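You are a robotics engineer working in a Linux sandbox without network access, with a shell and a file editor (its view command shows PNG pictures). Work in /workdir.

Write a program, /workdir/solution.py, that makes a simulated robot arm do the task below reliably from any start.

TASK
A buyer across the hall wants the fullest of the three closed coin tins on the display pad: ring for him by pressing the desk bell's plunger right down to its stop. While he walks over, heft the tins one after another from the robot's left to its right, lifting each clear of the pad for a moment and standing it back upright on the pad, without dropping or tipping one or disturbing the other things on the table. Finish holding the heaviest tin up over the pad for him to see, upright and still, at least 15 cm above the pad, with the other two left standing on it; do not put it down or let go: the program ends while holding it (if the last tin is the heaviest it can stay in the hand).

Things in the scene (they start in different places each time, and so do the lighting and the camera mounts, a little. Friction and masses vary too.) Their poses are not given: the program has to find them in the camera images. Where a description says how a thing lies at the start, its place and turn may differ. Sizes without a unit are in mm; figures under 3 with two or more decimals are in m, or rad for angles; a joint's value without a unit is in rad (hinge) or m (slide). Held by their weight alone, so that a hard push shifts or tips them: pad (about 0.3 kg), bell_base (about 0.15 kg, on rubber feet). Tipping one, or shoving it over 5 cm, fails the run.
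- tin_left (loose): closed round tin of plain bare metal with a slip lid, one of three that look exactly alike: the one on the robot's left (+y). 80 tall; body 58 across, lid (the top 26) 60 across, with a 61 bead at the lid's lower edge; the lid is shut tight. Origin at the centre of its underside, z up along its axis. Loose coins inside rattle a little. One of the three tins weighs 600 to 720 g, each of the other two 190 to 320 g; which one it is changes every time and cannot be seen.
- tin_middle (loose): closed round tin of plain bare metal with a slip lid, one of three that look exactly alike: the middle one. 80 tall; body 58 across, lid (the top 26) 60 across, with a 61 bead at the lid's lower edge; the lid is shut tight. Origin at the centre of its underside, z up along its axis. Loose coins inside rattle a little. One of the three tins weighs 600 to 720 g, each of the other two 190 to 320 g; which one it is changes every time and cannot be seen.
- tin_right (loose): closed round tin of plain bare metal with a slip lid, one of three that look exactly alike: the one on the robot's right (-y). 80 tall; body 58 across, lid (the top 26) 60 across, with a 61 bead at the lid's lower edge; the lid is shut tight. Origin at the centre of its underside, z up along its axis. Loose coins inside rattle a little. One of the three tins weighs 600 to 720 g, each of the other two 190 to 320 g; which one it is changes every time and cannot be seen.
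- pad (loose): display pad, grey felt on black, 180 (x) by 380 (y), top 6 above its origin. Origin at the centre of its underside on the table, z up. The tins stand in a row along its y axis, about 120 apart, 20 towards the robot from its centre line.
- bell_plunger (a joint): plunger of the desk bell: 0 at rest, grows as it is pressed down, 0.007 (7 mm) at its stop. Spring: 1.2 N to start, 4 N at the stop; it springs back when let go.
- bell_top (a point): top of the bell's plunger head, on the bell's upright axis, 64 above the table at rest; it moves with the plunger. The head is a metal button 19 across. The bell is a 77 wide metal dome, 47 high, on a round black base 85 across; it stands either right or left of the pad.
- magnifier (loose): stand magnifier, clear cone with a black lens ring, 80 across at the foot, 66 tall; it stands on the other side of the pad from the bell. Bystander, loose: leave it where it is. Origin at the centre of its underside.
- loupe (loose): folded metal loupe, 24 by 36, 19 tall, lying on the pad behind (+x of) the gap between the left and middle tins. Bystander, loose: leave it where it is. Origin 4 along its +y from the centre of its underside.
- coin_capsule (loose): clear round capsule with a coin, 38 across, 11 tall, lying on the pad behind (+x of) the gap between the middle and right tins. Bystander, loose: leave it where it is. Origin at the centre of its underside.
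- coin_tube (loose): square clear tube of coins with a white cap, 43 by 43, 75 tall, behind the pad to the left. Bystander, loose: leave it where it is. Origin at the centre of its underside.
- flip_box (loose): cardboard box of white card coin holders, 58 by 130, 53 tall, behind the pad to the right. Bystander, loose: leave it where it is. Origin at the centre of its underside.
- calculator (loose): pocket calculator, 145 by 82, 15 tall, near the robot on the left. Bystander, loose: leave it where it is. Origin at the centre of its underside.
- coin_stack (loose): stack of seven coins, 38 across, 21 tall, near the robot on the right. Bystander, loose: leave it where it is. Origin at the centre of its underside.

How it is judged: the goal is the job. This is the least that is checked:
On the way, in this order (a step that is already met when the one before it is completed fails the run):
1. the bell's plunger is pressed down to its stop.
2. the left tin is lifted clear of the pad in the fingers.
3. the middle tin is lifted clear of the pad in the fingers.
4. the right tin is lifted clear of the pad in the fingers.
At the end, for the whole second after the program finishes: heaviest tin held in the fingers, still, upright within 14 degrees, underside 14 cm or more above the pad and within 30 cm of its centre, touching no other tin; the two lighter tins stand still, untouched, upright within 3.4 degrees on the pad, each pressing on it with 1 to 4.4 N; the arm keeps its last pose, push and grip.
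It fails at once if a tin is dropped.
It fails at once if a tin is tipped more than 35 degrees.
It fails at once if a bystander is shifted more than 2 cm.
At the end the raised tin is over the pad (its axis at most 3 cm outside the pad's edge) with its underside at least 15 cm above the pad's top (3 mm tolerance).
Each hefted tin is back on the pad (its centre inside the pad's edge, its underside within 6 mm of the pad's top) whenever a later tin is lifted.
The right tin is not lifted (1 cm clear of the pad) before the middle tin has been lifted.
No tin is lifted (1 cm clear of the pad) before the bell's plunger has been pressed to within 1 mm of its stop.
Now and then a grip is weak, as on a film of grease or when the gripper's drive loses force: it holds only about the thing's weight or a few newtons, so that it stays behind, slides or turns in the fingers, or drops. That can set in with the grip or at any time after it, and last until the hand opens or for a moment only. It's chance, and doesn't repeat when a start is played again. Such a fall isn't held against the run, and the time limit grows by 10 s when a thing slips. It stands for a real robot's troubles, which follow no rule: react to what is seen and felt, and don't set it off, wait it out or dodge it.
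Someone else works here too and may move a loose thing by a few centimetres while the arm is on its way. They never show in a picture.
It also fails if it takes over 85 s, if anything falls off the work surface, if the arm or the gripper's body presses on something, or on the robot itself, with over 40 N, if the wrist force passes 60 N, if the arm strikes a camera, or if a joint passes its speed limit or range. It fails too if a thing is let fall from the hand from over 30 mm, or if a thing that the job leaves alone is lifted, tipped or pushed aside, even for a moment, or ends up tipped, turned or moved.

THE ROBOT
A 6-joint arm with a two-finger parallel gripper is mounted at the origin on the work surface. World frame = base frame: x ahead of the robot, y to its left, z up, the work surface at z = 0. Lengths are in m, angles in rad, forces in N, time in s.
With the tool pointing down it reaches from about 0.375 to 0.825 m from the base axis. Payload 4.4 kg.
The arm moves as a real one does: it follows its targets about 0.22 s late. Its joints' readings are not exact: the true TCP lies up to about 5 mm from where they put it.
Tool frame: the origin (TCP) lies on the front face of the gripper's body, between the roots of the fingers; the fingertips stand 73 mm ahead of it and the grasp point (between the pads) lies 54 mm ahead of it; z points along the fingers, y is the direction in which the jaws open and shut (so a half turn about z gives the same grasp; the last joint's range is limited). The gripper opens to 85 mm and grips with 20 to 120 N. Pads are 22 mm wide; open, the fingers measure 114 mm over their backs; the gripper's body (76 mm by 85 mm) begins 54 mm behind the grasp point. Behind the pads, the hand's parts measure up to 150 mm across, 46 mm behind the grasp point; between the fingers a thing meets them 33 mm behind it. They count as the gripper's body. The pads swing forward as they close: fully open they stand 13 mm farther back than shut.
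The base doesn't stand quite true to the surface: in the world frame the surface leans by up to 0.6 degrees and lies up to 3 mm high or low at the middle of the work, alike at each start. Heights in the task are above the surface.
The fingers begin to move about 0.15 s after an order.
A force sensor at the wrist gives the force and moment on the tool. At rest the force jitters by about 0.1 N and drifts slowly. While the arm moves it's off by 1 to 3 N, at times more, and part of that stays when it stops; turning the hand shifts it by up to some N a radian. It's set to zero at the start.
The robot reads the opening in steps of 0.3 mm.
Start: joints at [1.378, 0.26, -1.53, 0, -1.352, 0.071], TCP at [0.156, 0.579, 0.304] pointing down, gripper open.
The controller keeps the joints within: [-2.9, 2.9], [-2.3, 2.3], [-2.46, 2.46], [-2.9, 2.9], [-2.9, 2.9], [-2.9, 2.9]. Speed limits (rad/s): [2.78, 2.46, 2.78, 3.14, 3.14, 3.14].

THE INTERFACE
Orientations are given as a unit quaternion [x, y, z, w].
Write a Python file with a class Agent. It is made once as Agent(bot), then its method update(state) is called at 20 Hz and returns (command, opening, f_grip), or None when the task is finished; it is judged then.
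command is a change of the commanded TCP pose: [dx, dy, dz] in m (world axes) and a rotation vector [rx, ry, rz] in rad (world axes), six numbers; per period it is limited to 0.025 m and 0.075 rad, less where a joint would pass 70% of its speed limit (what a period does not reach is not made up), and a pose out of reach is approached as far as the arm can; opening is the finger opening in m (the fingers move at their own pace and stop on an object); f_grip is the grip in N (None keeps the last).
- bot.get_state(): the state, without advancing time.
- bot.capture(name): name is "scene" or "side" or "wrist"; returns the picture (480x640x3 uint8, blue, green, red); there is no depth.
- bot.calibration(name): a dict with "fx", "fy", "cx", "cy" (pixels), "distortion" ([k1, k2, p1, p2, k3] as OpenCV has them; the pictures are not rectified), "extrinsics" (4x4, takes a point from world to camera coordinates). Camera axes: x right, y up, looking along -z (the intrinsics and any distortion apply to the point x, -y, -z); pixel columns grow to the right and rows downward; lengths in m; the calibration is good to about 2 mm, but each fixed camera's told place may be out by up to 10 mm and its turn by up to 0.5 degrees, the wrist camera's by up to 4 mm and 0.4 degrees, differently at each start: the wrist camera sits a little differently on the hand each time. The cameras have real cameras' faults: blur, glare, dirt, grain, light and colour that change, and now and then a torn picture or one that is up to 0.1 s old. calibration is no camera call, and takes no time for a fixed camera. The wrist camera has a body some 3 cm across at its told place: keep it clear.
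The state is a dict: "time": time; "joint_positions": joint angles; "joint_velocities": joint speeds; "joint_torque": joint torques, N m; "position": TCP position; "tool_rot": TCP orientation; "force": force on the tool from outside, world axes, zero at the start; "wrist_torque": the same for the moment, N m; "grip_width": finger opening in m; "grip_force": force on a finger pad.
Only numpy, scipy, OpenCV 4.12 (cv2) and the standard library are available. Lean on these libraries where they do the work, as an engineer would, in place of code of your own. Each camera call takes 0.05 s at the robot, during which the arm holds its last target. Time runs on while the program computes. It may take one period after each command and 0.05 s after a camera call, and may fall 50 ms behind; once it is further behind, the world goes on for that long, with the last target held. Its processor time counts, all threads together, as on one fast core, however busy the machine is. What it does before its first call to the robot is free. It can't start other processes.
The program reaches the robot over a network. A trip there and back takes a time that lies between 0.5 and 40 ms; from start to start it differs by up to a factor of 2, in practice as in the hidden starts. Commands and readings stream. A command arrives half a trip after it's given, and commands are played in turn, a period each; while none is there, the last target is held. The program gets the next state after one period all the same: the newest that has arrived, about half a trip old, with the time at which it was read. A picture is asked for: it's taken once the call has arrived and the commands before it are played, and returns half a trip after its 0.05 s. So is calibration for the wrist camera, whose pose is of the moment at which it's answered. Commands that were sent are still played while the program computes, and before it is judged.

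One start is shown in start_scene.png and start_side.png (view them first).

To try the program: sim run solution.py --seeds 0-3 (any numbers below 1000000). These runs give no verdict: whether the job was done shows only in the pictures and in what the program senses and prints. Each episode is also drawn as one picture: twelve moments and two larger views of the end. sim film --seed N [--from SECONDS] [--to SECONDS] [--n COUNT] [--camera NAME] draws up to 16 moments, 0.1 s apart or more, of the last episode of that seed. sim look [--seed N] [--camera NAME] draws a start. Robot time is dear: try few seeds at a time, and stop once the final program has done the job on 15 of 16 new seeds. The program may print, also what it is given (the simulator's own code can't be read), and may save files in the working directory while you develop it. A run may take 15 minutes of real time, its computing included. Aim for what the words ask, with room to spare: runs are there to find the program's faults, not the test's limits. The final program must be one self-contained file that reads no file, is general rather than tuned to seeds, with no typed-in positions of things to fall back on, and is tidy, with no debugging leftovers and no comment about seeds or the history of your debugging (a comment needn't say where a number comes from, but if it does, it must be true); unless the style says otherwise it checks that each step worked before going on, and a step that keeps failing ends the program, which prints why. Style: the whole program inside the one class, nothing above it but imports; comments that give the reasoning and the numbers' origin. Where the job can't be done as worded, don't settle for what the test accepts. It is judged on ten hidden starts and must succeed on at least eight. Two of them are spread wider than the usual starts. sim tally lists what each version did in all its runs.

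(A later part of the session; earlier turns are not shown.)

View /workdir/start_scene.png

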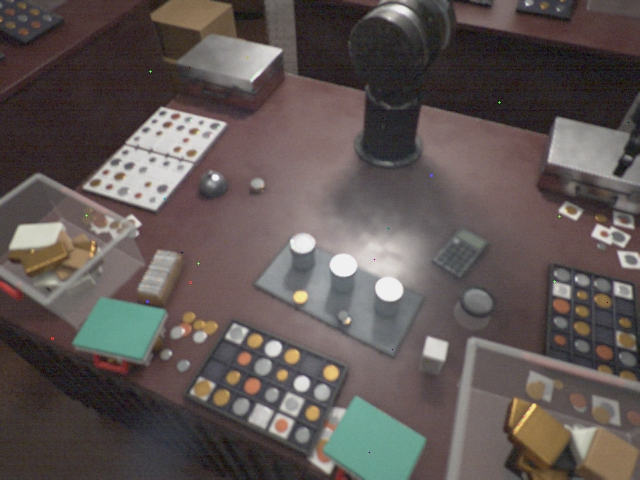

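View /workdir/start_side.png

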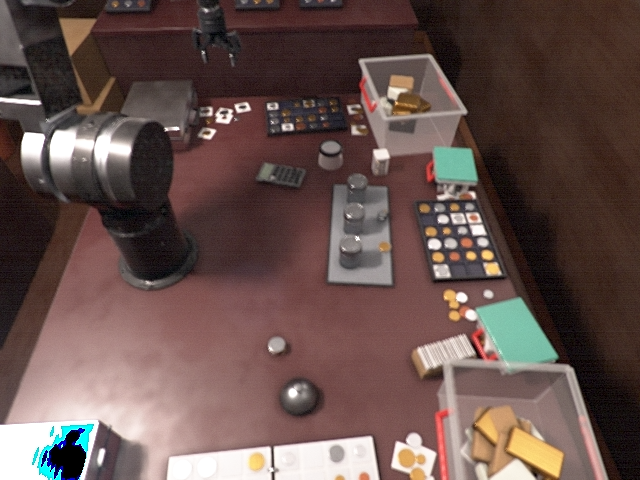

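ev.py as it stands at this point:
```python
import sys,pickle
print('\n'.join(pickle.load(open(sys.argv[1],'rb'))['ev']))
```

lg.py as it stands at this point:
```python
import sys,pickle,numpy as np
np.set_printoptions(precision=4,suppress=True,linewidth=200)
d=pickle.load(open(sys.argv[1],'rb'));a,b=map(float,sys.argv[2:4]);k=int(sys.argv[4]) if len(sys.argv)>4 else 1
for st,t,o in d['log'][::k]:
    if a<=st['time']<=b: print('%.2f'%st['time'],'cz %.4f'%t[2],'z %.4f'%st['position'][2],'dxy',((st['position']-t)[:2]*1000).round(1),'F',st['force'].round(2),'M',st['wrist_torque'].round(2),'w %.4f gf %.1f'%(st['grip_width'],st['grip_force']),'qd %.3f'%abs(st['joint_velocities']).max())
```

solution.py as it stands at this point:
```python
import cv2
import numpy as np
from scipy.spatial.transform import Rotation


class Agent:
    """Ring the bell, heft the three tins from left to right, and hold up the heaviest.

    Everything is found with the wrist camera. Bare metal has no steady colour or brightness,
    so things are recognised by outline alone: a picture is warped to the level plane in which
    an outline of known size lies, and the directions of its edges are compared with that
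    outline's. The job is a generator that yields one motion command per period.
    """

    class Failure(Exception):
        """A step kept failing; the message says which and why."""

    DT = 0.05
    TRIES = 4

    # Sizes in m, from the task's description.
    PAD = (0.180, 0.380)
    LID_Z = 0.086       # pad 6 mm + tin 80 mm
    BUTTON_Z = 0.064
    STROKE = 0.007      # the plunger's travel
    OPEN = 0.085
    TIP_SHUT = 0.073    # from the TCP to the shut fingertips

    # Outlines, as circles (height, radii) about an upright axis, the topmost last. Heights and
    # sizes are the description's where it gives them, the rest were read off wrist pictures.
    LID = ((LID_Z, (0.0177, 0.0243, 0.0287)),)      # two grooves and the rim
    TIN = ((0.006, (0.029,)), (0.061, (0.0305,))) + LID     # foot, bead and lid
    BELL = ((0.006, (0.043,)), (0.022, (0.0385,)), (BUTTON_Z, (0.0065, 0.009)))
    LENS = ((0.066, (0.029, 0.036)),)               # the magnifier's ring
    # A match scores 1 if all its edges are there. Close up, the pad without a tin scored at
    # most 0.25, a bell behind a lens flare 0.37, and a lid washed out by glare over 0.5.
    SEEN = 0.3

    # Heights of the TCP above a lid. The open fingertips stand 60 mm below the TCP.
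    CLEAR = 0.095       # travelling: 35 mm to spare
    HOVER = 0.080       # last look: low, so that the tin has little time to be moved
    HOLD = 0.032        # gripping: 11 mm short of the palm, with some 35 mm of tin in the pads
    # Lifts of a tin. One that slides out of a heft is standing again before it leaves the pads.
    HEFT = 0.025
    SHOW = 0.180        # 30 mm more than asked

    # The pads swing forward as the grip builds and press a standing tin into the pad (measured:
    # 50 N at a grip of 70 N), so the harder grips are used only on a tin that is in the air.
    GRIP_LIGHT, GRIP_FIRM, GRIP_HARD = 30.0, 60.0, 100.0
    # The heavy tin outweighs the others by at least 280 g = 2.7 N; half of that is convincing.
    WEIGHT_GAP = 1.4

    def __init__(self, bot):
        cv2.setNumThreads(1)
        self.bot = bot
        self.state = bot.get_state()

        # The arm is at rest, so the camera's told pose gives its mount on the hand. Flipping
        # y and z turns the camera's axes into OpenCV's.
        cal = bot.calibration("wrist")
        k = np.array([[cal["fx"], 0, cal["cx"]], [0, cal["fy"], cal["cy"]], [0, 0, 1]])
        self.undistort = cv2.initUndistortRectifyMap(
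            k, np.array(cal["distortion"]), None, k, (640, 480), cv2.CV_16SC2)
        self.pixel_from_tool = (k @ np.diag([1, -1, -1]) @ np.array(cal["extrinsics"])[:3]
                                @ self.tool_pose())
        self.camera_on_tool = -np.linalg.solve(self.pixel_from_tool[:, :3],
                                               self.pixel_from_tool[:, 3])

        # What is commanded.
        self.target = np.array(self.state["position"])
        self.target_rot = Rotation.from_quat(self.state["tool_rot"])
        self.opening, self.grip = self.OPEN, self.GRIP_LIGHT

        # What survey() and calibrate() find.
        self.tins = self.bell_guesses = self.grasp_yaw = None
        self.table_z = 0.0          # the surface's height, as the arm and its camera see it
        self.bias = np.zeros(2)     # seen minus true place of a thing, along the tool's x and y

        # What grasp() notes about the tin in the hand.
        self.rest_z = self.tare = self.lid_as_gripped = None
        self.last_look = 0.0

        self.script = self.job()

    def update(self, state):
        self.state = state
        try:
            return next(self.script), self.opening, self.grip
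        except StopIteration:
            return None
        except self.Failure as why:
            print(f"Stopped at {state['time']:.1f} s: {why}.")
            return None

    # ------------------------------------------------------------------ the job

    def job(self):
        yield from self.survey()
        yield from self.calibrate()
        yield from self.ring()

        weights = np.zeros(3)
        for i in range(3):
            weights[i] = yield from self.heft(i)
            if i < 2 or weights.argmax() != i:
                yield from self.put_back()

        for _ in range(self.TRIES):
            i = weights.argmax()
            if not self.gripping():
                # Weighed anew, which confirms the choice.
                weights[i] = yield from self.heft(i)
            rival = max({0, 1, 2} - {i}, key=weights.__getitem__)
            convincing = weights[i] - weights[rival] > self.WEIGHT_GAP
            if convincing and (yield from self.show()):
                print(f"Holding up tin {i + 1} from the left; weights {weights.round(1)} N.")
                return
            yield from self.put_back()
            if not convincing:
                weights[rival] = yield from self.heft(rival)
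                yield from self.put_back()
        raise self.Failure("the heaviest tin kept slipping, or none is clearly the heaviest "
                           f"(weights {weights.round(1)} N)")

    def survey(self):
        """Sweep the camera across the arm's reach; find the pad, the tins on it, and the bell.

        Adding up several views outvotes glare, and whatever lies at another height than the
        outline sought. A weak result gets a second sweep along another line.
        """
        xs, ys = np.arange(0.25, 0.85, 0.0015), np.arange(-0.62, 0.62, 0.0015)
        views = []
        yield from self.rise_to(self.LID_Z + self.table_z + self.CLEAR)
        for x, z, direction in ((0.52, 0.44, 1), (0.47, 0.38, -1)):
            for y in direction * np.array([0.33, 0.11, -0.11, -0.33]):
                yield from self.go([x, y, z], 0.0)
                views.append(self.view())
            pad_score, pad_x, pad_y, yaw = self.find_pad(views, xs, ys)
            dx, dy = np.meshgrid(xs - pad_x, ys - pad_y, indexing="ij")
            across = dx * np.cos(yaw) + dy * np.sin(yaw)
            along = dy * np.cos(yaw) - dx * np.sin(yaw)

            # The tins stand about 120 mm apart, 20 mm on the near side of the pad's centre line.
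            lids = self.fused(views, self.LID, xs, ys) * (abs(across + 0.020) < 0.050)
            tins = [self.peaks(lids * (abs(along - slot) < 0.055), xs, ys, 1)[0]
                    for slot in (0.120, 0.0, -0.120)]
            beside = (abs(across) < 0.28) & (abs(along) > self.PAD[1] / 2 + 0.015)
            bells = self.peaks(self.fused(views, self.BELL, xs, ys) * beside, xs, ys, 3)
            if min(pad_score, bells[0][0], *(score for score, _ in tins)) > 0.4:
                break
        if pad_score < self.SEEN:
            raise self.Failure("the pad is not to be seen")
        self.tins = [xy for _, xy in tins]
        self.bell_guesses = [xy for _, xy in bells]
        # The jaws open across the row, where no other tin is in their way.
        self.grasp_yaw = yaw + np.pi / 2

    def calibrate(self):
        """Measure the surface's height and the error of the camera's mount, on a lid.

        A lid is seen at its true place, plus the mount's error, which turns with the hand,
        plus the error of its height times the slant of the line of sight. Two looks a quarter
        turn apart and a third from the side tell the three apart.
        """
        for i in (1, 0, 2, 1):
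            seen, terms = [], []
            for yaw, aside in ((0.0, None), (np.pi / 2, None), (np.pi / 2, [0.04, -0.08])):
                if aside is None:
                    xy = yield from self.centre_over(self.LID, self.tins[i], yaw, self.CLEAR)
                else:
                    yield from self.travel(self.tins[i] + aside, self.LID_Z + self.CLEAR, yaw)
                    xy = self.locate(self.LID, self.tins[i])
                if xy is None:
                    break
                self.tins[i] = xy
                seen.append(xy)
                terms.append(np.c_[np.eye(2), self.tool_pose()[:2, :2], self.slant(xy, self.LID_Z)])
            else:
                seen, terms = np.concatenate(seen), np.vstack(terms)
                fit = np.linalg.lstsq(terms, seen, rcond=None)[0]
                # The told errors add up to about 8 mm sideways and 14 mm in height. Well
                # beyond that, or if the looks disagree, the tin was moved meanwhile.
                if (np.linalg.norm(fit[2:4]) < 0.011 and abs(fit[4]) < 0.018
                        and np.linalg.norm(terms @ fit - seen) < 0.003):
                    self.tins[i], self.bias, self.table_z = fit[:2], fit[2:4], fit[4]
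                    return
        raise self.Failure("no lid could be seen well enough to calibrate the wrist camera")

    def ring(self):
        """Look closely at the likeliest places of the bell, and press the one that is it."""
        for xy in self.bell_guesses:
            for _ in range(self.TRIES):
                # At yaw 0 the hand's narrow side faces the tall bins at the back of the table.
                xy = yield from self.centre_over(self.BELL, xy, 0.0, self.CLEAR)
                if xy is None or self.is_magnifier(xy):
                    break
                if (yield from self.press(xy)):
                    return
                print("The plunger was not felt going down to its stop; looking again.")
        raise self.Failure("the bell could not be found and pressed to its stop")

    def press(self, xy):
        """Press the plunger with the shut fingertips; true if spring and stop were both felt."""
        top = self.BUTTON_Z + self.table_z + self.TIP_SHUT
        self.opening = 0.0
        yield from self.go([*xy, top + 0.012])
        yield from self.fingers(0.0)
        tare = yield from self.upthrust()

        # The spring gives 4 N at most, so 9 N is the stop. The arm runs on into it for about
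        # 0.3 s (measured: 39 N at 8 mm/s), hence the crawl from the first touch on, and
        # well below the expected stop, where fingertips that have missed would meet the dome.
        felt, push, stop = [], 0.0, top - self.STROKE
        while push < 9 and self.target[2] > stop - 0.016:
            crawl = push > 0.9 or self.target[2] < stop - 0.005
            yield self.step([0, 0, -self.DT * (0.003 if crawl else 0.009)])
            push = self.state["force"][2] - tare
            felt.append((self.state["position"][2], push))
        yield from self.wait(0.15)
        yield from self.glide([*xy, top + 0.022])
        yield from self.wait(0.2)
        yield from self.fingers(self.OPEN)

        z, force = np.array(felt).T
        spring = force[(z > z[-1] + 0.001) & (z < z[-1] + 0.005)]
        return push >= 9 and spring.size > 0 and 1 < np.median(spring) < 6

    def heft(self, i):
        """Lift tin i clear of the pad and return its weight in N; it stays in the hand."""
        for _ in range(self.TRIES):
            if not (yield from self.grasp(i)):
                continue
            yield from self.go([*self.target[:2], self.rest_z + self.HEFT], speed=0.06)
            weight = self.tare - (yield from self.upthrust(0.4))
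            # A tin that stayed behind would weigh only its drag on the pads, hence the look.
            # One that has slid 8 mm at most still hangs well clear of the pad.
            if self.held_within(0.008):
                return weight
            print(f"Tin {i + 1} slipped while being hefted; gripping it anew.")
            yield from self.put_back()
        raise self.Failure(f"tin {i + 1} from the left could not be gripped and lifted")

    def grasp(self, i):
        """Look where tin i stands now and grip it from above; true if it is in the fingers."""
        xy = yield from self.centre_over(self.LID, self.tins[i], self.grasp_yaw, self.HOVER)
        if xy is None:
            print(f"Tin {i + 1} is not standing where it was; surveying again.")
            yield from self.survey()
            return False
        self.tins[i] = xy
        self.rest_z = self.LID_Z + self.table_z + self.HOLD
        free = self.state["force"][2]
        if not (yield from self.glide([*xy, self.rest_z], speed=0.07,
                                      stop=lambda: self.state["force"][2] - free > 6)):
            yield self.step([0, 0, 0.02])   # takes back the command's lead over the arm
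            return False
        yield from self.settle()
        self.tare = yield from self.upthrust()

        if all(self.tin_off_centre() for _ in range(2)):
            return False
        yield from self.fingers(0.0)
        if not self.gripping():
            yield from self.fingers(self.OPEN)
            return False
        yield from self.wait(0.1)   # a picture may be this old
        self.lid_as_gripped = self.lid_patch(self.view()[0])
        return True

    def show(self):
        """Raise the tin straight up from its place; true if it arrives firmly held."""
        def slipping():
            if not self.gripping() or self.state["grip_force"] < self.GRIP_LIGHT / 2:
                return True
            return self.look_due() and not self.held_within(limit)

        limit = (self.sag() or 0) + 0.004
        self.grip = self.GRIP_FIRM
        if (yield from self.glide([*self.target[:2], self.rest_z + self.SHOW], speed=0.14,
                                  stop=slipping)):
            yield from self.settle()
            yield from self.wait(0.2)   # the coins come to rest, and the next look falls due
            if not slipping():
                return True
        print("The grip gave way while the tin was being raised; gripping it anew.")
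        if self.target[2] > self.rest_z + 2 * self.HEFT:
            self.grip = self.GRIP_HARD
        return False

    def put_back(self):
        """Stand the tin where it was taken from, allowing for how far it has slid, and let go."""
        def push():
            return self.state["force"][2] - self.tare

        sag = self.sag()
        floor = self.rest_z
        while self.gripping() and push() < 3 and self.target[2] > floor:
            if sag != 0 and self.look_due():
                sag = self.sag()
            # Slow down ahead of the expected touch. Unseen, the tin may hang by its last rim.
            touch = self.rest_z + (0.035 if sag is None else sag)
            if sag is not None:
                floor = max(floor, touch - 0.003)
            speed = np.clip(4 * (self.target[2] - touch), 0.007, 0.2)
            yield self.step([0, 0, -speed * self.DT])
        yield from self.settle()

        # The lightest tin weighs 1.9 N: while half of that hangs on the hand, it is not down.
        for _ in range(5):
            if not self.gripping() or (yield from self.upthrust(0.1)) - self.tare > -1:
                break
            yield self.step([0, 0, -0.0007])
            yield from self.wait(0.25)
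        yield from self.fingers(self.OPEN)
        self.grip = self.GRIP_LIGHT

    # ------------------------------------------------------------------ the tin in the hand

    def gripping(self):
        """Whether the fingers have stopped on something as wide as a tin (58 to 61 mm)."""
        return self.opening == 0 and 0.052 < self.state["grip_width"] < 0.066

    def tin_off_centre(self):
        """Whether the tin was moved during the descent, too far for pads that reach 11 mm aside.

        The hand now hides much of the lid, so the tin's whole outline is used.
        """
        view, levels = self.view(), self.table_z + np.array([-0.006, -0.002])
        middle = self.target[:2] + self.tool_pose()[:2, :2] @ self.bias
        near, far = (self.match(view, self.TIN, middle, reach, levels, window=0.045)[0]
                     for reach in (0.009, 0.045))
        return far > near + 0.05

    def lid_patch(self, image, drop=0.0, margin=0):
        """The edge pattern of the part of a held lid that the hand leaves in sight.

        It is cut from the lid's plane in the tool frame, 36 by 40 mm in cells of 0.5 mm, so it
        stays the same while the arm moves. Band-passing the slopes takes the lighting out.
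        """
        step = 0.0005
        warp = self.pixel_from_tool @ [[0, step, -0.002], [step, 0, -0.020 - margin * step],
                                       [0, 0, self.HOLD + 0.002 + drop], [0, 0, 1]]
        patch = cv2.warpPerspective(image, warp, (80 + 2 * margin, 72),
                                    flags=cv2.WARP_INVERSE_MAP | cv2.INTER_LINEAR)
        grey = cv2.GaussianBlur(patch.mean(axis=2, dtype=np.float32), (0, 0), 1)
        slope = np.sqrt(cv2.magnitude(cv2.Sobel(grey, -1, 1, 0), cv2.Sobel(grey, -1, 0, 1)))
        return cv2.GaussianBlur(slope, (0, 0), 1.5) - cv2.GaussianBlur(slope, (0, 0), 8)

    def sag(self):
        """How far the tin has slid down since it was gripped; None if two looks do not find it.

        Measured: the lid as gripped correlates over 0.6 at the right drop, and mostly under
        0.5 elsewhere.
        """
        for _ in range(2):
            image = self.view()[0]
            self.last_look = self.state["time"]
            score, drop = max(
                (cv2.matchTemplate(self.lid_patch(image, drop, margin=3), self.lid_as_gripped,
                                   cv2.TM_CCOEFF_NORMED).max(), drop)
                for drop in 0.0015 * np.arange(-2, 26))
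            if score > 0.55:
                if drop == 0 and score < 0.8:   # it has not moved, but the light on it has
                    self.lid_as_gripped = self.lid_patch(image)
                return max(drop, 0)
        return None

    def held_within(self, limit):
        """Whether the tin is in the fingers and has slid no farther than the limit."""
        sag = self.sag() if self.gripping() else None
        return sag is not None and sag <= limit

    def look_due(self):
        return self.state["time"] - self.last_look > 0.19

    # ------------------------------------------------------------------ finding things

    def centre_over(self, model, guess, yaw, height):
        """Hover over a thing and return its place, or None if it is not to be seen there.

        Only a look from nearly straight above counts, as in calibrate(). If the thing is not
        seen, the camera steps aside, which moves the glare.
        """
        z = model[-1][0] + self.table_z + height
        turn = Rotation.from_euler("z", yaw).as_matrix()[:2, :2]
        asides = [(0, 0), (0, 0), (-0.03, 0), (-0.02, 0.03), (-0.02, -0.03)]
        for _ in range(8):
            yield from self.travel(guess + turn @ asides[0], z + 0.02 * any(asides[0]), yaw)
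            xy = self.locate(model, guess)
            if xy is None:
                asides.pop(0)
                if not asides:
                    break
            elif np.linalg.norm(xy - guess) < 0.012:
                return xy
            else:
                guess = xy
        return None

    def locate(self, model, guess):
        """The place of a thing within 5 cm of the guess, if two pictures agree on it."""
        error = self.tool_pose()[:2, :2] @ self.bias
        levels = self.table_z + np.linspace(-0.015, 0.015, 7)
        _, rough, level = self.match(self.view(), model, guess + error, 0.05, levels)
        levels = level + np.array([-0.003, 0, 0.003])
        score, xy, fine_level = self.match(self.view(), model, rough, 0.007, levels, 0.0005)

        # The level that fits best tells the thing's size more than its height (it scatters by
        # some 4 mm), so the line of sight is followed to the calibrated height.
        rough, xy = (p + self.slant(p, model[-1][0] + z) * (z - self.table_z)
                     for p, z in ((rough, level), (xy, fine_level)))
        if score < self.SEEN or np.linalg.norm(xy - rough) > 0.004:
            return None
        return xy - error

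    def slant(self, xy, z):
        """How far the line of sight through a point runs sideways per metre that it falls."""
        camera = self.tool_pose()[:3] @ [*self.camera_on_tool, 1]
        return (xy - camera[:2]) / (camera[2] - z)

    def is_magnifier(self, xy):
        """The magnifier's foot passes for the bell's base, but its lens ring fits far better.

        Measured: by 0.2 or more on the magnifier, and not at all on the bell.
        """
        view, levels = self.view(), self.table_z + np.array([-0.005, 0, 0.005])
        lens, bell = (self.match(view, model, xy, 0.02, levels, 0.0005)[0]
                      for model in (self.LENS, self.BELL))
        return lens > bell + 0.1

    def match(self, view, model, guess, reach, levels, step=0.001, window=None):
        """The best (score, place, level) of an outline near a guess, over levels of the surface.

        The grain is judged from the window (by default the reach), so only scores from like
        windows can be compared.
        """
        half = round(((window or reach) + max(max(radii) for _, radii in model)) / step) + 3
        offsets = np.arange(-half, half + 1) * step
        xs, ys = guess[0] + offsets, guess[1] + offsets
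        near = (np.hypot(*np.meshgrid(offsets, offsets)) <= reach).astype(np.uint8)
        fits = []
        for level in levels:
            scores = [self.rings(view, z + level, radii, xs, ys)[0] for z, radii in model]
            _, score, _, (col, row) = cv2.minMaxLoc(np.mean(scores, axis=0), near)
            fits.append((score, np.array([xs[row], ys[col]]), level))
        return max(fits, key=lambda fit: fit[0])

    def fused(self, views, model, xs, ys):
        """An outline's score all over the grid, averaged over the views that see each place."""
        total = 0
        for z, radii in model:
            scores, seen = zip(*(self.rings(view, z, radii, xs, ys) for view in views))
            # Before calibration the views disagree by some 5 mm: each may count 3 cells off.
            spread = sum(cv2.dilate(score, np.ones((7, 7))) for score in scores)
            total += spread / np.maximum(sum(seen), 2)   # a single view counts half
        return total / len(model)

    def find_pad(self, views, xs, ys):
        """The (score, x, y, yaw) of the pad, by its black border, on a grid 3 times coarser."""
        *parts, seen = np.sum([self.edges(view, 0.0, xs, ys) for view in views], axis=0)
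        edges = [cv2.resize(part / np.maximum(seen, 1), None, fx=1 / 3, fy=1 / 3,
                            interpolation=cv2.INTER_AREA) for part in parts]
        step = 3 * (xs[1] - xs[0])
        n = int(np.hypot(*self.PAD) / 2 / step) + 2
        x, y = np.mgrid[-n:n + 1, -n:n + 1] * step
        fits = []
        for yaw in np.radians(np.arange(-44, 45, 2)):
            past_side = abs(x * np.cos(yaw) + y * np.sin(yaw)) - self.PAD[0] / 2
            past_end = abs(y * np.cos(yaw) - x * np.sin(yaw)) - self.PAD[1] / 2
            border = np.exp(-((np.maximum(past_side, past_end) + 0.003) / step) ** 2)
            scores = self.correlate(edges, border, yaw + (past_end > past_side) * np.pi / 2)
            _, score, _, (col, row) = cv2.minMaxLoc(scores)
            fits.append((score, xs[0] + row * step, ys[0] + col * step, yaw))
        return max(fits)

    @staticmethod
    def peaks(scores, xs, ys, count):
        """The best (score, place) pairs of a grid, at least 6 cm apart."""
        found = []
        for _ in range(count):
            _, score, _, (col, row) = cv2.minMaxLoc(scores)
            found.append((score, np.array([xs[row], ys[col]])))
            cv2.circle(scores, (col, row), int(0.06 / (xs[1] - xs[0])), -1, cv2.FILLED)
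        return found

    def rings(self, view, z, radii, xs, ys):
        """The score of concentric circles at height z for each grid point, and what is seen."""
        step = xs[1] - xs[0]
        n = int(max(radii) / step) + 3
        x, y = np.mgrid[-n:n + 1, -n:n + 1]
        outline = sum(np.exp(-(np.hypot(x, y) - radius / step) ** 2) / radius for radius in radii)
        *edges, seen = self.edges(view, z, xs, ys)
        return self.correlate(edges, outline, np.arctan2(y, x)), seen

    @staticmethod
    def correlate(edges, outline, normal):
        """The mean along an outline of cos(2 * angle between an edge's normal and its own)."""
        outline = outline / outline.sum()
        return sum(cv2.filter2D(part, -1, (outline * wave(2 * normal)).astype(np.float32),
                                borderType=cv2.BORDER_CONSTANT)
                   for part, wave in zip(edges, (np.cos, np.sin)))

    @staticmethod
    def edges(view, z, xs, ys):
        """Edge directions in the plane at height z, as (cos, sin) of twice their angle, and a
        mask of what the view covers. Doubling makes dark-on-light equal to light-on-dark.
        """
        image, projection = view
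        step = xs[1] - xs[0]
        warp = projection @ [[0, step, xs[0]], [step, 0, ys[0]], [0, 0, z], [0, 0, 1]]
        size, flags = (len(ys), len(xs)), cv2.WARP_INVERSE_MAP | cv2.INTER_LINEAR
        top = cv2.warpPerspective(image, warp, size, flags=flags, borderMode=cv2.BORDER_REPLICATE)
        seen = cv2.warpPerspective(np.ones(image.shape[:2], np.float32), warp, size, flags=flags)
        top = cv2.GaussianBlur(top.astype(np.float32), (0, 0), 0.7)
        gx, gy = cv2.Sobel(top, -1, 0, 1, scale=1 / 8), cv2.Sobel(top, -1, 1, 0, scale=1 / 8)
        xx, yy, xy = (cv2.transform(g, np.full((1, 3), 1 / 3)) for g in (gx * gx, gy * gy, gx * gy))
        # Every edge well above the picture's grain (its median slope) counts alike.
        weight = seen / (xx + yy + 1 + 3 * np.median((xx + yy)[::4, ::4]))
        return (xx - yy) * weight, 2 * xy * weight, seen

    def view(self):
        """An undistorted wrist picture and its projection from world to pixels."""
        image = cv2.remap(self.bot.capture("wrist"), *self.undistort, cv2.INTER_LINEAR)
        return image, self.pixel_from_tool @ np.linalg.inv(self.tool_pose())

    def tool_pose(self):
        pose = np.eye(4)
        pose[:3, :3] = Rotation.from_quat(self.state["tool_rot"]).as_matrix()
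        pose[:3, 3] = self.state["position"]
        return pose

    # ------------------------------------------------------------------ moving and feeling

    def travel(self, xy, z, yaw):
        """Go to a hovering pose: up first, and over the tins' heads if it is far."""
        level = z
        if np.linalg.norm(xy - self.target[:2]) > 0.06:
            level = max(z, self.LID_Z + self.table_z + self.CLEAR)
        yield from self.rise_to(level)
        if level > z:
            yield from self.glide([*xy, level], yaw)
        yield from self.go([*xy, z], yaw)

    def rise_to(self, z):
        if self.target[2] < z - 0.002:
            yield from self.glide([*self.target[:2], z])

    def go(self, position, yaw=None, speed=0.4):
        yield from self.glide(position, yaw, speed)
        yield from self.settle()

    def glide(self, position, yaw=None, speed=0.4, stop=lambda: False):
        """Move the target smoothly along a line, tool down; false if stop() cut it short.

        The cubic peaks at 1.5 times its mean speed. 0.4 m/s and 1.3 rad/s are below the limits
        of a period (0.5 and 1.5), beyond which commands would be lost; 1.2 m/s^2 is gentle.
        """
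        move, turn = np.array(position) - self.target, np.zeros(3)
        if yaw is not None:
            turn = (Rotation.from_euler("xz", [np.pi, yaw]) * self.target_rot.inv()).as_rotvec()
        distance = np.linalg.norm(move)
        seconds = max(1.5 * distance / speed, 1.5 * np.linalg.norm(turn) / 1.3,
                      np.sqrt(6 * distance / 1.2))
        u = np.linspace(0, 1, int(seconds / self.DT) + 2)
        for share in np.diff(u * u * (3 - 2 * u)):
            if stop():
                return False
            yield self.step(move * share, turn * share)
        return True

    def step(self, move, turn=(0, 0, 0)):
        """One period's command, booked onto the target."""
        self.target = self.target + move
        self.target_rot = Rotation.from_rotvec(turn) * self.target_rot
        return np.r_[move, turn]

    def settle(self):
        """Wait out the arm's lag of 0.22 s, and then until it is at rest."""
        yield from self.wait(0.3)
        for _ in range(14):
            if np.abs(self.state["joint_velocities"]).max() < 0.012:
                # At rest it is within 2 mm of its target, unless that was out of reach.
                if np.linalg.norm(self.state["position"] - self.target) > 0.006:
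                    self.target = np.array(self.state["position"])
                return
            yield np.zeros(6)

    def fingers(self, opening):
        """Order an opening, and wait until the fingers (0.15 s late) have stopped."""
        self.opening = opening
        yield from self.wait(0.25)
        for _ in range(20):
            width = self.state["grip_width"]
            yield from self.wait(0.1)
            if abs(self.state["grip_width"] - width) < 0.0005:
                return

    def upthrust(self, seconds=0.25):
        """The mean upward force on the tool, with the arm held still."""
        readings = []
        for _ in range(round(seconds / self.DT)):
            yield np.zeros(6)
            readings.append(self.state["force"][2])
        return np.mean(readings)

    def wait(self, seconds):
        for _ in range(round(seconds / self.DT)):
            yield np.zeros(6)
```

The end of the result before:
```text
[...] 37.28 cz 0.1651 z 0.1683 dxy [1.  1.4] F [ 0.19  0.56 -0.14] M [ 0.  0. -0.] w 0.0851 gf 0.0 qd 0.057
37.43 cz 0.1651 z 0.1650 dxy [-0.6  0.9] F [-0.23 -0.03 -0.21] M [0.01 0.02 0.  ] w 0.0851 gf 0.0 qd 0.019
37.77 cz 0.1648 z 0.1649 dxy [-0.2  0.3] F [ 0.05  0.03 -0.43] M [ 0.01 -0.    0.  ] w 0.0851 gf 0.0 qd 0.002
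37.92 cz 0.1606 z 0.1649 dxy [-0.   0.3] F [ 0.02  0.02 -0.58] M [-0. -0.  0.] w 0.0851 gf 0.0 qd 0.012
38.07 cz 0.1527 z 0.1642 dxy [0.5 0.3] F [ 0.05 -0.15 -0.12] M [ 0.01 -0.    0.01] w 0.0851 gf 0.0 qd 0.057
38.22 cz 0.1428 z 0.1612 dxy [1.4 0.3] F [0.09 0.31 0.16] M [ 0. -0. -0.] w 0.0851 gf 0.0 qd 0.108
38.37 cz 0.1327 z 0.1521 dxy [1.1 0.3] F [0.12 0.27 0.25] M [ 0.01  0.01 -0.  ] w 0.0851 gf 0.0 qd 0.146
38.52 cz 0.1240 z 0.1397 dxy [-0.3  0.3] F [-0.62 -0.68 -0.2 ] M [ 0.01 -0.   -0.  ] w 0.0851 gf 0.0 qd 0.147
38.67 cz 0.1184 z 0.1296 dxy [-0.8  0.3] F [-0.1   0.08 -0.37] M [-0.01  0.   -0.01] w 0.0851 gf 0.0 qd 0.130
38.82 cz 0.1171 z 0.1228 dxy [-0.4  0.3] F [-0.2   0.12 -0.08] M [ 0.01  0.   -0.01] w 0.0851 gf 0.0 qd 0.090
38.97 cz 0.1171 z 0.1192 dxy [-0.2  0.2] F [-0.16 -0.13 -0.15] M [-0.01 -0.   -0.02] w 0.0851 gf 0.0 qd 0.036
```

```bash
cd /workdir; python3 - <<'E'
exec(open('ed.py').read())
fn('settle','''
    def settle(self):
        """Wait out the arm's lag of 0.22 s, and then until it rests at its target.

        Joint friction can hold it off for most of a second. If it is still 4 mm off after that,
        part of a command was not carried out, and the booked target is put right.
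        """
        yield from self.wait(0.3)
        for _ in range(24):
            arrived = np.linalg.norm(self.state["position"] - self.target) < 0.004
            if arrived and np.abs(self.state["joint_velocities"]).max() < 0.012:
                return
            yield np.zeros(6)
        if not arrived:
            self.target = np.array(self.state["position"])
''')
rep('''of a period (0.5 and 1.5), beyond which commands would be lost; 1.2 m/s^2 is gentle.
''','''of a period (0.5 and 1.5), beyond which commands would be lost. So is 1.9 rad/s for the
        last joint (2.2), which also has to undo the base's swing. 1.2 m/s^2 is gentle.
''')
rep('''        distance = np.linalg.norm(move)
        seconds = max(1.5 * distance / speed, 1.5 * np.linalg.norm(turn) / 1.3,
                      np.sqrt(6 * distance / 1.2))
''','''        distance, angle = np.linalg.norm(move), np.linalg.norm(turn)
        swing = np.arctan2(position[1], position[0]) - np.arctan2(self.target[1], self.target[0])
        seconds = max(1.5 * max(distance / speed, angle / 1.3, abs(turn[2] - swing) / 1.9),
                      np.sqrt(6 * distance / 1.2))
''')
rep("middle = self.target[:2] + self.tool_pose()[:2, :2] @ self.bias",'middle = self.state["position"][:2] + self.tool_pose()[:2, :2] @ self.bias')
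save()
E
cat solution.py wrap.txt > dev.py; sim run dev.py --seeds 10-17 | grep -v drawn
```

```text
seed 10: ran (60.67 s, 1.12 s of it while the program computed)
  peaks (forces smoothed over 0.04 s; joint_speed as a share of its limit): {'wrist_N': 29.42, 'joint_speed': 0.4}
  printed:
    press True peak 14.9 stop err 2.9
    Holding up tin 1 from the left; weights [7.1 3.  2.2] N.
    /workdir/data/r_5201539751.pkl bias [-0.0022 -0.0022] table -0.0052 lift 0.180
seed 11: ran (53.53 s, 0.81 s of it while the program computed)
  peaks (forces smoothed over 0.04 s; joint_speed as a share of its limit): {'wrist_N': 31.67, 'joint_speed': 0.6}
  printed:
    press True peak 18.0 stop err -2.1
    49.9 sag 0.0015
    Holding up tin 3 from the left; weights [2.6 2.  6.7] N.
    /workdir/data/r_5193084053.pkl bias [-0.0031  0.0023] table -0.0061 lift 0.180
seed 12: ran (54.36 s, 1.03 s of it while the program computed)
  peaks (forces smoothed over 0.04 s; joint_speed as a share of its limit): {'wrist_N': 28.57, 'joint_speed': 0.53}
  printed:
    press True peak 15.1 stop err -6.9
    49.0 sag 0.003
    53.0 sag 0.0045000000000000005
    Holding up tin 3 from the left; weights [1.6 2.9 6.6] N.
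    /workdir/data/r_5202100847.pkl bias [0.0008 0.0003] table -0.0026 lift 0.180
seed 13: ran (52.9 s, 0.72 s of it while the program computed)
  peaks (forces smoothed over 0.04 s; joint_speed as a share of its limit): {'wrist_N': 33.22, 'joint_speed': 0.39}
  printed:
    press True peak 16.6 stop err 2.9
    30.7 sag 0.0045000000000000005
    Holding up tin 3 from the left; weights [2.3 2.9 6.1] N.
    /workdir/data/r_5194750864.pkl bias [-0.0001  0.0025] table -0.0048 lift 0.180
seed 14: ran (63.61 s, 1.3 s of it while the program computed)
  peaks (forces smoothed over 0.04 s; joint_speed as a share of its limit): {'wrist_N': 28.96, 'joint_speed': 0.39}
  printed:
    press True peak 14.4 stop err -1.3
    31.8 sag 0.003
    Holding up tin 2 from the left; weights [2.2 6.6 3.1] N.
    /workdir/data/r_5298033809.pkl bias [-0.0007  0.0016] table -0.0017 lift 0.180
seed 15: ran (63.24 s, 0.85 s of it while the program computed)
  peaks (forces smoothed over 0.04 s; joint_speed as a share of its limit): {'wrist_N': 26.07, 'joint_speed': 0.39}
  printed:
    press True peak 16.1 stop err 1.1
    Holding up tin 1 from the left; weights [6.8 2.4 2.9] N.
    /workdir/data/r_5286260036.pkl bias [ 0.0001 -0.0032] table -0.0034 lift 0.180
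seed 16: ran (70.22 s, 0.88 s of it while the program computed)
  peaks (forces smoothed over 0.04 s; joint_speed as a share of its limit): {'wrist_N': 33.07, 'joint_speed': 0.6}
  printed:
    press True peak 18.0 stop err -8.6
    57.8 sag 0.0165
    Tin 1 slipped while being hefted; gripping it anew.
    67.6 sag 0.0015
    68.8 sag 0.0015
    Holding up tin 1 from the left; weights [6.8 2.2 2.8] N.
    /workdir/data/r_5308226665.pkl bias [-0.0015 -0.0002] table -0.0001 lift 0.180
seed 17: ran (52.98 s, 1.4 s of it while the program computed)
  peaks (forces smoothed over 0.04 s; joint_speed as a share of its limit): {'wrist_N': 33.86, 'joint_speed': 0.39}
  printed:
    press True peak 14.0 stop err -1.3
    Holding up tin 3 from the left; weights [2.2 2.7 6.3] N.
    /workdir/data/r_5282229435.pkl bias [0.0021 0.    ] table -0.0009 lift 0.180
8 run
```

```bash
cd /workdir; python3 ev.py data/r_5202100847.pkl | tail -22; python3 lg.py data/r_5202100847.pkl 47 55 3;echo; python3 ev.py data/r_5308226665.pkl | grep -E "sag|weight"|tail -40| tr '\n' ';'; echo; python3 lg.py data/r_5308226665.pkl 56 62 2; python3 lg.py data/r_5194750864.pkl 29 33 3
```

View /workdir/pics/film_25_12.png

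```text
46.67 match tin reach 0.045 score 0.35 [ 0.5071 -0.0727] d [-1. -3.] lvl -0.0086
48.95 sag 0.003
48.95 weight 2 6.57
48.95 sag 0.003
49.19 sag 0.003
49.38 sag 0.003
49.58 sag 0.003
49.77 sag 0.003
49.97 sag 0.003
50.17 sag 0.003
50.36 sag 0.003
50.55 sag 0.003
50.74 sag 0.003
50.94 sag 0.003
51.14 sag 0.003
51.33 sag 0.003
51.52 sag 0.003
51.72 sag 0.003
51.92 sag 0.003
52.12 sag 0.003
52.31 sag 0.003
52.95 sag 0.0045000000000000005
47.01 cz 0.1154 z 0.1162 dxy [0.2 0.2] F [-0.58  0.17  0.69] M [-0.    0.   -0.01] w 0.0785 gf 0.0 qd 0.007
47.16 cz 0.1154 z 0.1159 dxy [0.1 0.2] F [-5.04  2.93 23.35] M [ 0.52  0.98 -0.01] w 0.0593 gf 27.6 qd 0.015
47.31 cz 0.1154 z 0.1159 dxy [0.1 0.2] F [-4.27  7.03 27.57] M [ 1.22  0.75 -0.01] w 0.0593 gf 28.1 qd 0.002
47.55 cz 0.1158 z 0.1159 dxy [0.1 0.2] F [-4.31  6.95 27.66] M [ 1.21  0.74 -0.04] w 0.0593 gf 28.1 qd 0.002
47.70 cz 0.1210 z 0.1159 dxy [0.1 0.2] F [-4.44  6.95 27.57] M [ 1.22  0.74 -0.03] w 0.0593 gf 28.1 qd 0.002
47.85 cz 0.1293 z 0.1159 dxy [0.1 0.2] F [-4.3   7.07 27.24] M [ 1.2   0.74 -0.02] w 0.0593 gf 28.1 qd 0.002
48.00 cz 0.1370 z 0.1178 dxy [-2.3  0.3] F [ 0.56  0.47 -0.72] M [-0.02 -0.2   0.01] w 0.0599 gf 7.4 qd 0.140
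48.15 cz 0.1404 z 0.1264 dxy [-4.1  0.4] F [-0.47  0.18 -6.02] M [-0.01 -0.    0.01] w 0.0591 gf 38.2 qd 0.134
48.30 cz 0.1404 z 0.1365 dxy [-2.3  0.3] F [-0.43  0.05 -6.01] M [-0.01 -0.01  0.  ] w 0.0591 gf 38.2 qd 0.075
48.45 cz 0.1404 z 0.1412 dxy [0.4 0.1] F [-0.09  0.03 -6.27] M [-0.02  0.03 -0.01] w 0.0591 gf 38.2 qd 0.023
48.60 cz 0.1404 z 0.1416 dxy [0.3 0.1] F [-0.4   0.24 -6.23] M [-0.    0.03  0.01] w 0.0591 gf 38.2 qd 0.007
48.75 cz 0.1404 z 0.1416 dxy [0.1 0.1] F [-0.37  0.03 -6.05] M [ 0.    0.01 -0.01] w 0.0591 gf 38.2 qd 0.004
48.90 cz 0.1404 z 0.1416 dxy [0.  0.1] F [-0.22  0.1  -6.13] M [-0.02  0.04 -0.01] w 0.0591 gf 38.2 qd 0.002
49.33 cz 0.1420 z 0.1423 dxy [1.  0.1] F [-0.08  0.22 -5.8 ] M [-0.02  0.02  0.01] w 0.0585 gf 69.1 qd 0.002
49.58 cz 0.1495 z 0.1420 dxy [-0.3  0.2] F [-0.34  0.09 -6.49] M [-0.02  0.01 -0.01] w 0.0585 gf 69.1 qd 0.021
49.92 cz 0.1621 z 0.1493 dxy [-1.1  0.2] F [-0.93  0.04 -6.36] M [-0.02  0.02  0.02] w 0.0585 gf 69.1 qd 0.094
50.17 cz 0.1786 z 0.1636 dxy [0.4 0.1] F [-0.68  0.05 -5.88] M [-0.04 -0.02 -0.01] w 0.0585 gf 69.1 qd 0.077
50.50 cz 0.1976 z 0.1810 dxy [-0.3  0.2] F [-0.59  0.22 -7.06] M [-0.02  0.07  0.01] w 0.0585 gf 69.1 qd 0.138
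50.74 cz 0.2179 z 0.1977 dxy [0.2 0.2] F [-0.26 -0.04 -6.32] M [-0.01  0.02  0.01] w 0.0585 gf 69.1 qd 0.114
51.09 cz 0.2382 z 0.2215 dxy [-0.1  0.2] F [-1.03 -0.4  -6.43] M [-0.02  0.07  0.01] w 0.0585 gf 69.1 qd 0.144
51.33 cz 0.2572 z 0.2379 dxy [0.1 0.2] F [-0.73 -0.35 -6.11] M [-0.03 -0.    0.  ] w 0.0585 gf 69.1 qd 0.113
51.67 cz 0.2737 z 0.2596 dxy [0.  0.2] F [-0.24 -0.02 -6.38] M [-0.01  0.06  0.  ] w 0.0585 gf 69.1 qd 0.132
51.92 cz 0.2863 z 0.2737 dxy [0.2 0.2] F [-0.68  0.19 -6.26] M [-0.01 -0.01 -0.  ] w 0.0585 gf 69.1 qd 0.080
52.26 cz 0.2939 z 0.2876 dxy [0.1 0.2] F [-0.76 -0.13 -6.17] M [-0.03  0.01  0.01] w 0.0585 gf 69.1 qd 0.068
52.50 cz 0.2954 z 0.2937 dxy [0.1 0.2] F [-0.4  -0.37 -6.31] M [-0.03  0.01 -0.  ] w 0.0585 gf 69.1 qd 0.031
52.65 cz 0.2954 z 0.2953 dxy [0.1 0.2] F [-0.55  0.1  -6.07] M [-0.01  0.   -0.  ] w 0.0585 gf 69.1 qd 0.011
52.80 cz 0.2954 z 0.2956 dxy [0.  0.2] F [-0.41  0.15 -6.51] M [-0.04 -0.    0.  ] w 0.0585 gf 69.1 qd 0.005
52.95 cz 0.2954 z 0.2957 dxy [-0.   0.2] F [-0.35 -0.03 -6.61] M [-0.01  0.01 -0.  ] w 0.0585 gf 69.1 qd 0.003

32.38 sag 0.0;32.38 weight 0 6.51;32.38 sag 0.0;40.97 sag 0.0;40.97 weight 1 2.19;40.97 sag 0.0;49.30 sag 0.0;49.30 weight 2 2.76;49.30 sag 0.0;57.84 sag 0.0165;57.84 sag 0.0165;58.06 sag 0.0165;58.28 sag 0.0165;58.52 sag 0.0165;58.75 sag 0.0165;58.98 sag 0.0165;59.22 sag 0.0165;59.45 sag 0.0165;65.56 sag 0.0;65.56 weight 0 6.79;65.56 sag 0.0;65.78 sag 0.0;66.01 sag 0.0;66.23 sag 0.0;66.47 sag 0.0;66.70 sag 0.0;66.92 sag 0.0;67.16 sag 0.0;67.39 sag 0.0;67.62 sag 0.0015;67.86 sag 0.0015;68.09 sag 0.0;68.83 sag 0.0015;
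56.07 cz 0.1179 z 0.1190 dxy [0.4 0.2] F [-1.71  0.91  4.06] M [ 0.1  0.7 -0. ] w 0.0633 gf 2.1 qd 0.052
56.17 cz 0.1179 z 0.1192 dxy [0.5 0.2] F [-1.62  0.12 25.77] M [ 0.01  0.52 -0.01] w 0.0593 gf 28.8 qd 0.002
56.27 cz 0.1179 z 0.1190 dxy [0.4 0.2] F [0.31 0.28 2.34] M [ 0.05 -0.14  0.  ] w 0.0591 gf 33.9 qd 0.007
56.37 cz 0.1179 z 0.1188 dxy [0.3 0.2] F [1.71 0.41 1.07] M [ 0.04 -0.24 -0.01] w 0.0596 gf 10.8 qd 0.007
56.54 cz 0.1195 z 0.1184 dxy [0.2 0.1] F [1.69 0.27 0.75] M [ 0.01 -0.25  0.01] w 0.0596 gf 9.6 qd 0.002
56.64 cz 0.1236 z 0.1184 dxy [0.2 0.1] F [1.6  0.2  0.54] M [ 0.02 -0.23 -0.01] w 0.0596 gf 9.6 qd 0.003
56.74 cz 0.1290 z 0.1184 dxy [0.2 0.1] F [1.56 0.21 0.42] M [ 0.02 -0.23  0.01] w 0.0596 gf 9.6 qd 0.001
56.84 cz 0.1347 z 0.1188 dxy [-0.4 -0.1] F [ 2.17  0.39 -1.34] M [ 0.04 -0.31 -0.  ] w 0.0596 gf 9.3 qd 0.107
56.94 cz 0.1396 z 0.1219 dxy [-2.5 -0.9] F [ 1.41  0.2  -1.36] M [ 0.   -0.22 -0.  ] w 0.0596 gf 8.7 qd 0.116
57.04 cz 0.1425 z 0.1279 dxy [-3.2 -1.2] F [ 1.53 -0.31 -0.59] M [-0.02 -0.24 -0.  ] w 0.0596 gf 7.3 qd 0.132
57.14 cz 0.1429 z 0.1344 dxy [-3.4 -1.2] F [-0.18 -0.36 -5.68] M [-0.03 -0.02  0.01] w 0.0585 gf 40.4 qd 0.112
57.24 cz 0.1429 z 0.1399 dxy [-1.9 -0.7] F [-0.37 -0.37 -5.85] M [-0.01  0.01 -0.02] w 0.0585 gf 40.4 qd 0.052
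57.34 cz 0.1429 z 0.1428 dxy [-0.3 -0.1] F [ 0.14 -0.13 -5.66] M [-0.   -0.03  0.01] w 0.0585 gf 40.4 qd 0.034
57.44 cz 0.1429 z 0.1437 dxy [0.2 0.1] F [ 0.1   0.02 -6.37] M [-0.02  0.01  0.01] w 0.0585 gf 40.4 qd 0.011
57.54 cz 0.1429 z 0.1437 dxy [0.1 0.1] F [-0.12 -0.14 -6.13] M [-0.03  0.01 -0.01] w 0.0585 gf 40.4 qd 0.007
57.64 cz 0.1429 z 0.1437 dxy [-0.  0.] F [-0.12 -0.05 -6.42] M [-0.03  0.02 -0.  ] w 0.0585 gf 40.4 qd 0.002
57.74 cz 0.1429 z 0.1437 dxy [-0.1  0. ] F [-0.4  -0.24 -6.33] M [-0.04  0.02 -0.02] w 0.0585 gf 40.4 qd 0.003
57.84 cz 0.1429 z 0.1437 dxy [-0.1  0. ] F [-0.24 -0.12 -6.35] M [-0.03  0.01 -0.  ] w 0.0585 gf 40.4 qd 0.002
58.18 cz 0.1399 z 0.1445 dxy [0.8 0.3] F [-0.23 -0.21 -6.22] M [-0.04  0.02 -0.01] w 0.0585 gf 40.4 qd 0.002
58.28 cz 0.1379 z 0.1444 dxy [0.7 0.3] F [-0.15 -0.23 -6.26] M [-0.02  0.02 -0.01] w 0.0585 gf 40.4 qd 0.009
58.47 cz 0.1367 z 0.1417 dxy [0.2 0.1] F [-0.23 -0.69 -6.62] M [-0.1   0.04 -0.01] w 0.0585 gf 40.4 qd 0.059
58.65 cz 0.1359 z 0.1390 dxy [1.2 0.5] F [-0.09 -0.03 -6.44] M [-0.03  0.01 -0.02] w 0.0585 gf 40.4 qd 0.027
58.75 cz 0.1352 z 0.1386 dxy [1.6 0.7] F [-0.02 -0.08 -6.56] M [-0.02  0.02 -0.01] w 0.0585 gf 40.4 qd 0.019
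58.93 cz 0.1345 z 0.1383 dxy [2.3 0.9] F [ 0.28 -0.18 -6.04] M [-0.01 -0.03  0.01] w 0.0585 gf 40.4 qd 0.013
59.12 cz 0.1338 z 0.1360 dxy [0.6 0.3] F [-0.66 -0.2  -6.51] M [-0.03  0.04  0.  ] w 0.0585 gf 40.4 qd 0.019
59.22 cz 0.1331 z 0.1351 dxy [0.2 0.1] F [-0.25 -0.09 -6.34] M [-0.02  0.01 -0.01] w 0.0585 gf 40.4 qd 0.011
59.40 cz 0.1324 z 0.1341 dxy [0.1 0.4] F [-0.03 -0.01 -6.52] M [ 0.    0.02 -0.01] w 0.0585 gf 40.4 qd 0.006
59.58 cz 0.1317 z 0.1333 dxy [0.1 0.4] F [-0.3  -0.16 -6.5 ] M [-0.03  0.02  0.  ] w 0.0585 gf 40.4 qd 0.009
59.68 cz 0.1313 z 0.1329 dxy [-0.   0.4] F [ 0.3  -0.12 -6.57] M [-0.02  0.02 -0.  ] w 0.0585 gf 40.4 qd 0.007
59.78 cz 0.1313 z 0.1324 dxy [-0.   0.4] F [-0.03  0.04 -6.64] M [-0.02  0.01  0.01] w 0.0585 gf 40.4 qd 0.010
59.88 cz 0.1313 z 0.1322 dxy [0.1 0.4] F [-0.41  2.04  5.14] M [ 0.37  0.34 -0.03] w 0.0585 gf 41.6 qd 0.002
59.98 cz 0.1313 z 0.1322 dxy [0.1 0.4] F [-0.87  2.22  5.63] M [ 0.38  0.49 -0.03] w 0.0585 gf 41.6 qd 0.003
60.08 cz 0.1313 z 0.1322 dxy [0.1 0.4] F [-1.26  2.06  5.64] M [ 0.4   0.58 -0.04] w 0.0585 gf 41.6 qd 0.001
60.18 cz 0.1313 z 0.1322 dxy [0.1 0.4] F [-1.28  2.15  5.51] M [ 0.39  0.6  -0.04] w 0.0585 gf 41.6 qd 0.002
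60.28 cz 0.1313 z 0.1321 dxy [0.2 0.4] F [-0.54 -0.14 -0.41] M [-0.02  0.03 -0.01] w 0.0668 gf 0.0 qd 0.004
60.38 cz 0.1313 z 0.1322 dxy [0.2 0.4] F [-0.12 -0.14  0.08] M [-0.01  0.01 -0.  ] w 0.0803 gf 0.0 qd 0.003
60.48 cz 0.1313 z 0.1322 dxy [0.2 0.5] F [-0.14  0.01  0.07] M [-0.    0.   -0.01] w 0.0851 gf 0.0 qd 0.002
60.58 cz 0.1313 z 0.1322 dxy [0.2 0.5] F [-0.06 -0.12 -0.  ] M [-0.   -0.01 -0.01] w 0.0851 gf 0.0 qd 0.002
60.68 cz 0.1357 z 0.1322 dxy [0.2 0.4] F [ 0.04 -0.08  0.03] M [0.01 0.   0.01] w 0.0851 gf 0.0 qd 0.002
60.78 cz 0.1458 z 0.1322 dxy [0.2 0.4] F [ 0.09 -0.12  0.04] M [ 0.   -0.01 -0.  ] w 0.0851 gf 0.0 qd 0.002
60.88 cz 0.1570 z 0.1323 dxy [-0.2  0.3] F [ 0.97 -0.39 -0.51] M [-0.   -0.05 -0.01] w 0.0851 gf 0.0 qd 0.118
60.98 cz 0.1648 z 0.1356 dxy [-4.  -1.2] F [-0.18  0.37 -0.86] M [ 0.    0.03 -0.01] w 0.0851 gf 0.0 qd 0.198
61.08 cz 0.1659 z 0.1446 dxy [-5.4 -1.7] F [-0.78 -1.09 -0.24] M [-0.01  0.02  0.02] w 0.0851 gf 0.0 qd 0.196
61.18 cz 0.1659 z 0.1573 dxy [-2.3 -0.5] F [-0.29 -0.66  0.91] M [-0.    0.01  0.01] w 0.0851 gf 0.0 qd 0.165
61.28 cz 0.1659 z 0.1664 dxy [1.1 0.8] F [0.66 0.42 0.62] M [ 0.   -0.02  0.01] w 0.0851 gf 0.0 qd 0.064
61.38 cz 0.1659 z 0.1684 dxy [1.4 0.9] F [-0.14  0.08  0.06] M [-0.02  0.01  0.  ] w 0.0851 gf 0.0 qd 0.031
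61.48 cz 0.1659 z 0.1684 dxy [0.9 0.7] F [-0.11  0.   -0.09] M [0.01 0.02 0.01] w 0.0851 gf 0.0 qd 0.011
61.74 cz 0.1647 z 0.1671 dxy [0.  0.4] F [-0.33 -0.07  0.13] M [ 0. -0.  0.] w 0.0851 gf 0.0 qd 0.018
61.84 cz 0.1614 z 0.1662 dxy [-0.4  0.1] F [-0.08 -0.15  0.2 ] M [ 0.01  0.01 -0.01] w 0.0851 gf 0.0 qd 0.017
61.94 cz 0.1564 z 0.1653 dxy [-0.8 -0.1] F [-0.04 -0.15  0.19] M [-0.02  0.    0.01] w 0.0851 gf 0.0 qd 0.022
29.01 cz 0.1132 z 0.1144 dxy [0.4 0.4] F [-0.6   0.23 22.25] M [0.08 0.2  0.02] w 0.0593 gf 30.1 qd 0.001
29.16 cz 0.1132 z 0.1143 dxy [0.3 0.4] F [-0.25 -0.02 -0.24] M [0.02 0.16 0.01] w 0.0593 gf 33.5 qd 0.004
29.39 cz 0.1148 z 0.1136 dxy [0.1 0.3] F [ 1.   -0.17 -0.01] M [ 0.   -0.08  0.02] w 0.0599 gf 2.4 qd 0.002
29.54 cz 0.1215 z 0.1136 dxy [0.  0.3] F [ 0.84 -0.04 -0.09] M [ 0.01 -0.07  0.01] w 0.0599 gf 2.3 qd 0.002
29.69 cz 0.1300 z 0.1139 dxy [-0.3  0.2] F [ 1.55 -0.08 -0.34] M [-0.   -0.15  0.02] w 0.0599 gf 2.2 qd 0.090
29.84 cz 0.1366 z 0.1195 dxy [-2.9 -0.4] F [ 0.17  0.21 -2.49] M [0.02 0.   0.01] w 0.0591 gf 38.2 qd 0.107
29.99 cz 0.1382 z 0.1294 dxy [-3.3 -0.5] F [-0.18  0.36 -1.21] M [-0.    0.04  0.  ] w 0.0591 gf 38.2 qd 0.107
30.14 cz 0.1382 z 0.1371 dxy [-1.2  0. ] F [ 0.34 -0.06 -2.05] M [-0.01 -0.    0.02] w 0.0591 gf 38.2 qd 0.041
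30.29 cz 0.1382 z 0.1392 dxy [0.2 0.4] F [ 0.32  0.01 -1.97] M [-0.   -0.    0.01] w 0.0591 gf 38.2 qd 0.010
30.44 cz 0.1382 z 0.1393 dxy [0.1 0.3] F [ 0.34 -0.08 -2.05] M [0.02 0.   0.01] w 0.0591 gf 38.2 qd 0.004
30.59 cz 0.1382 z 0.1393 dxy [-0.   0.3] F [ 0.34 -0.02 -1.91] M [0.01 0.02 0.01] w 0.0591 gf 38.2 qd 0.003
30.91 cz 0.1341 z 0.1394 dxy [0.1 0.3] F [ 0.35 -0.16 -2.19] M [-0.   -0.    0.02] w 0.0591 gf 38.2 qd 0.011
31.14 cz 0.1261 z 0.1383 dxy [0.1 0.3] F [ 0.55 -0.1  -1.65] M [-0.    0.    0.01] w 0.0591 gf 38.2 qd 0.038
31.38 cz 0.1220 z 0.1302 dxy [1.7 0.7] F [ 0.22  0.34 -1.97] M [-0.01  0.04  0.02] w 0.0591 gf 38.2 qd 0.059
31.61 cz 0.1199 z 0.1250 dxy [1.9 0.8] F [ 0.37 -0.24 -2.  ] M [-0.02  0.    0.  ] w 0.0591 gf 38.2 qd 0.031
31.83 cz 0.1188 z 0.1217 dxy [0.3 0.4] F [ 0.33  0.04 -2.09] M [-0.01  0.02  0.  ] w 0.0591 gf 38.2 qd 0.018
32.07 cz 0.1177 z 0.1199 dxy [0.4 0.1] F [ 0.35 -0.05 -1.88] M [-0.01  0.    0.01] w 0.0591 gf 38.2 qd 0.010
32.30 cz 0.1167 z 0.1187 dxy [0.2 0. ] F [ 0.62  0.12 -1.8 ] M [-0.01  0.02  0.03] w 0.0591 gf 38.2 qd 0.006
32.53 cz 0.1156 z 0.1176 dxy [0.2 0. ] F [ 0.79  0.1  -1.73] M [-0.02  0.01  0.02] w 0.0591 gf 38.2 qd 0.010
32.77 cz 0.1149 z 0.1167 dxy [0.2 0. ] F [ 0.33  0.93 13.03] M [ 0.22  0.38 -0.  ] w 0.0591 gf 39.6 qd 0.003
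32.92 cz 0.1149 z 0.1166 dxy [0.3 0.1] F [-2.02  1.   15.91] M [ 0.23  1.03 -0.  ] w 0.0591 gf 39.8 qd 0.002
```

```text
The path /workdir/pics/film_25_12.png does not exist. Please provide a valid path.
```

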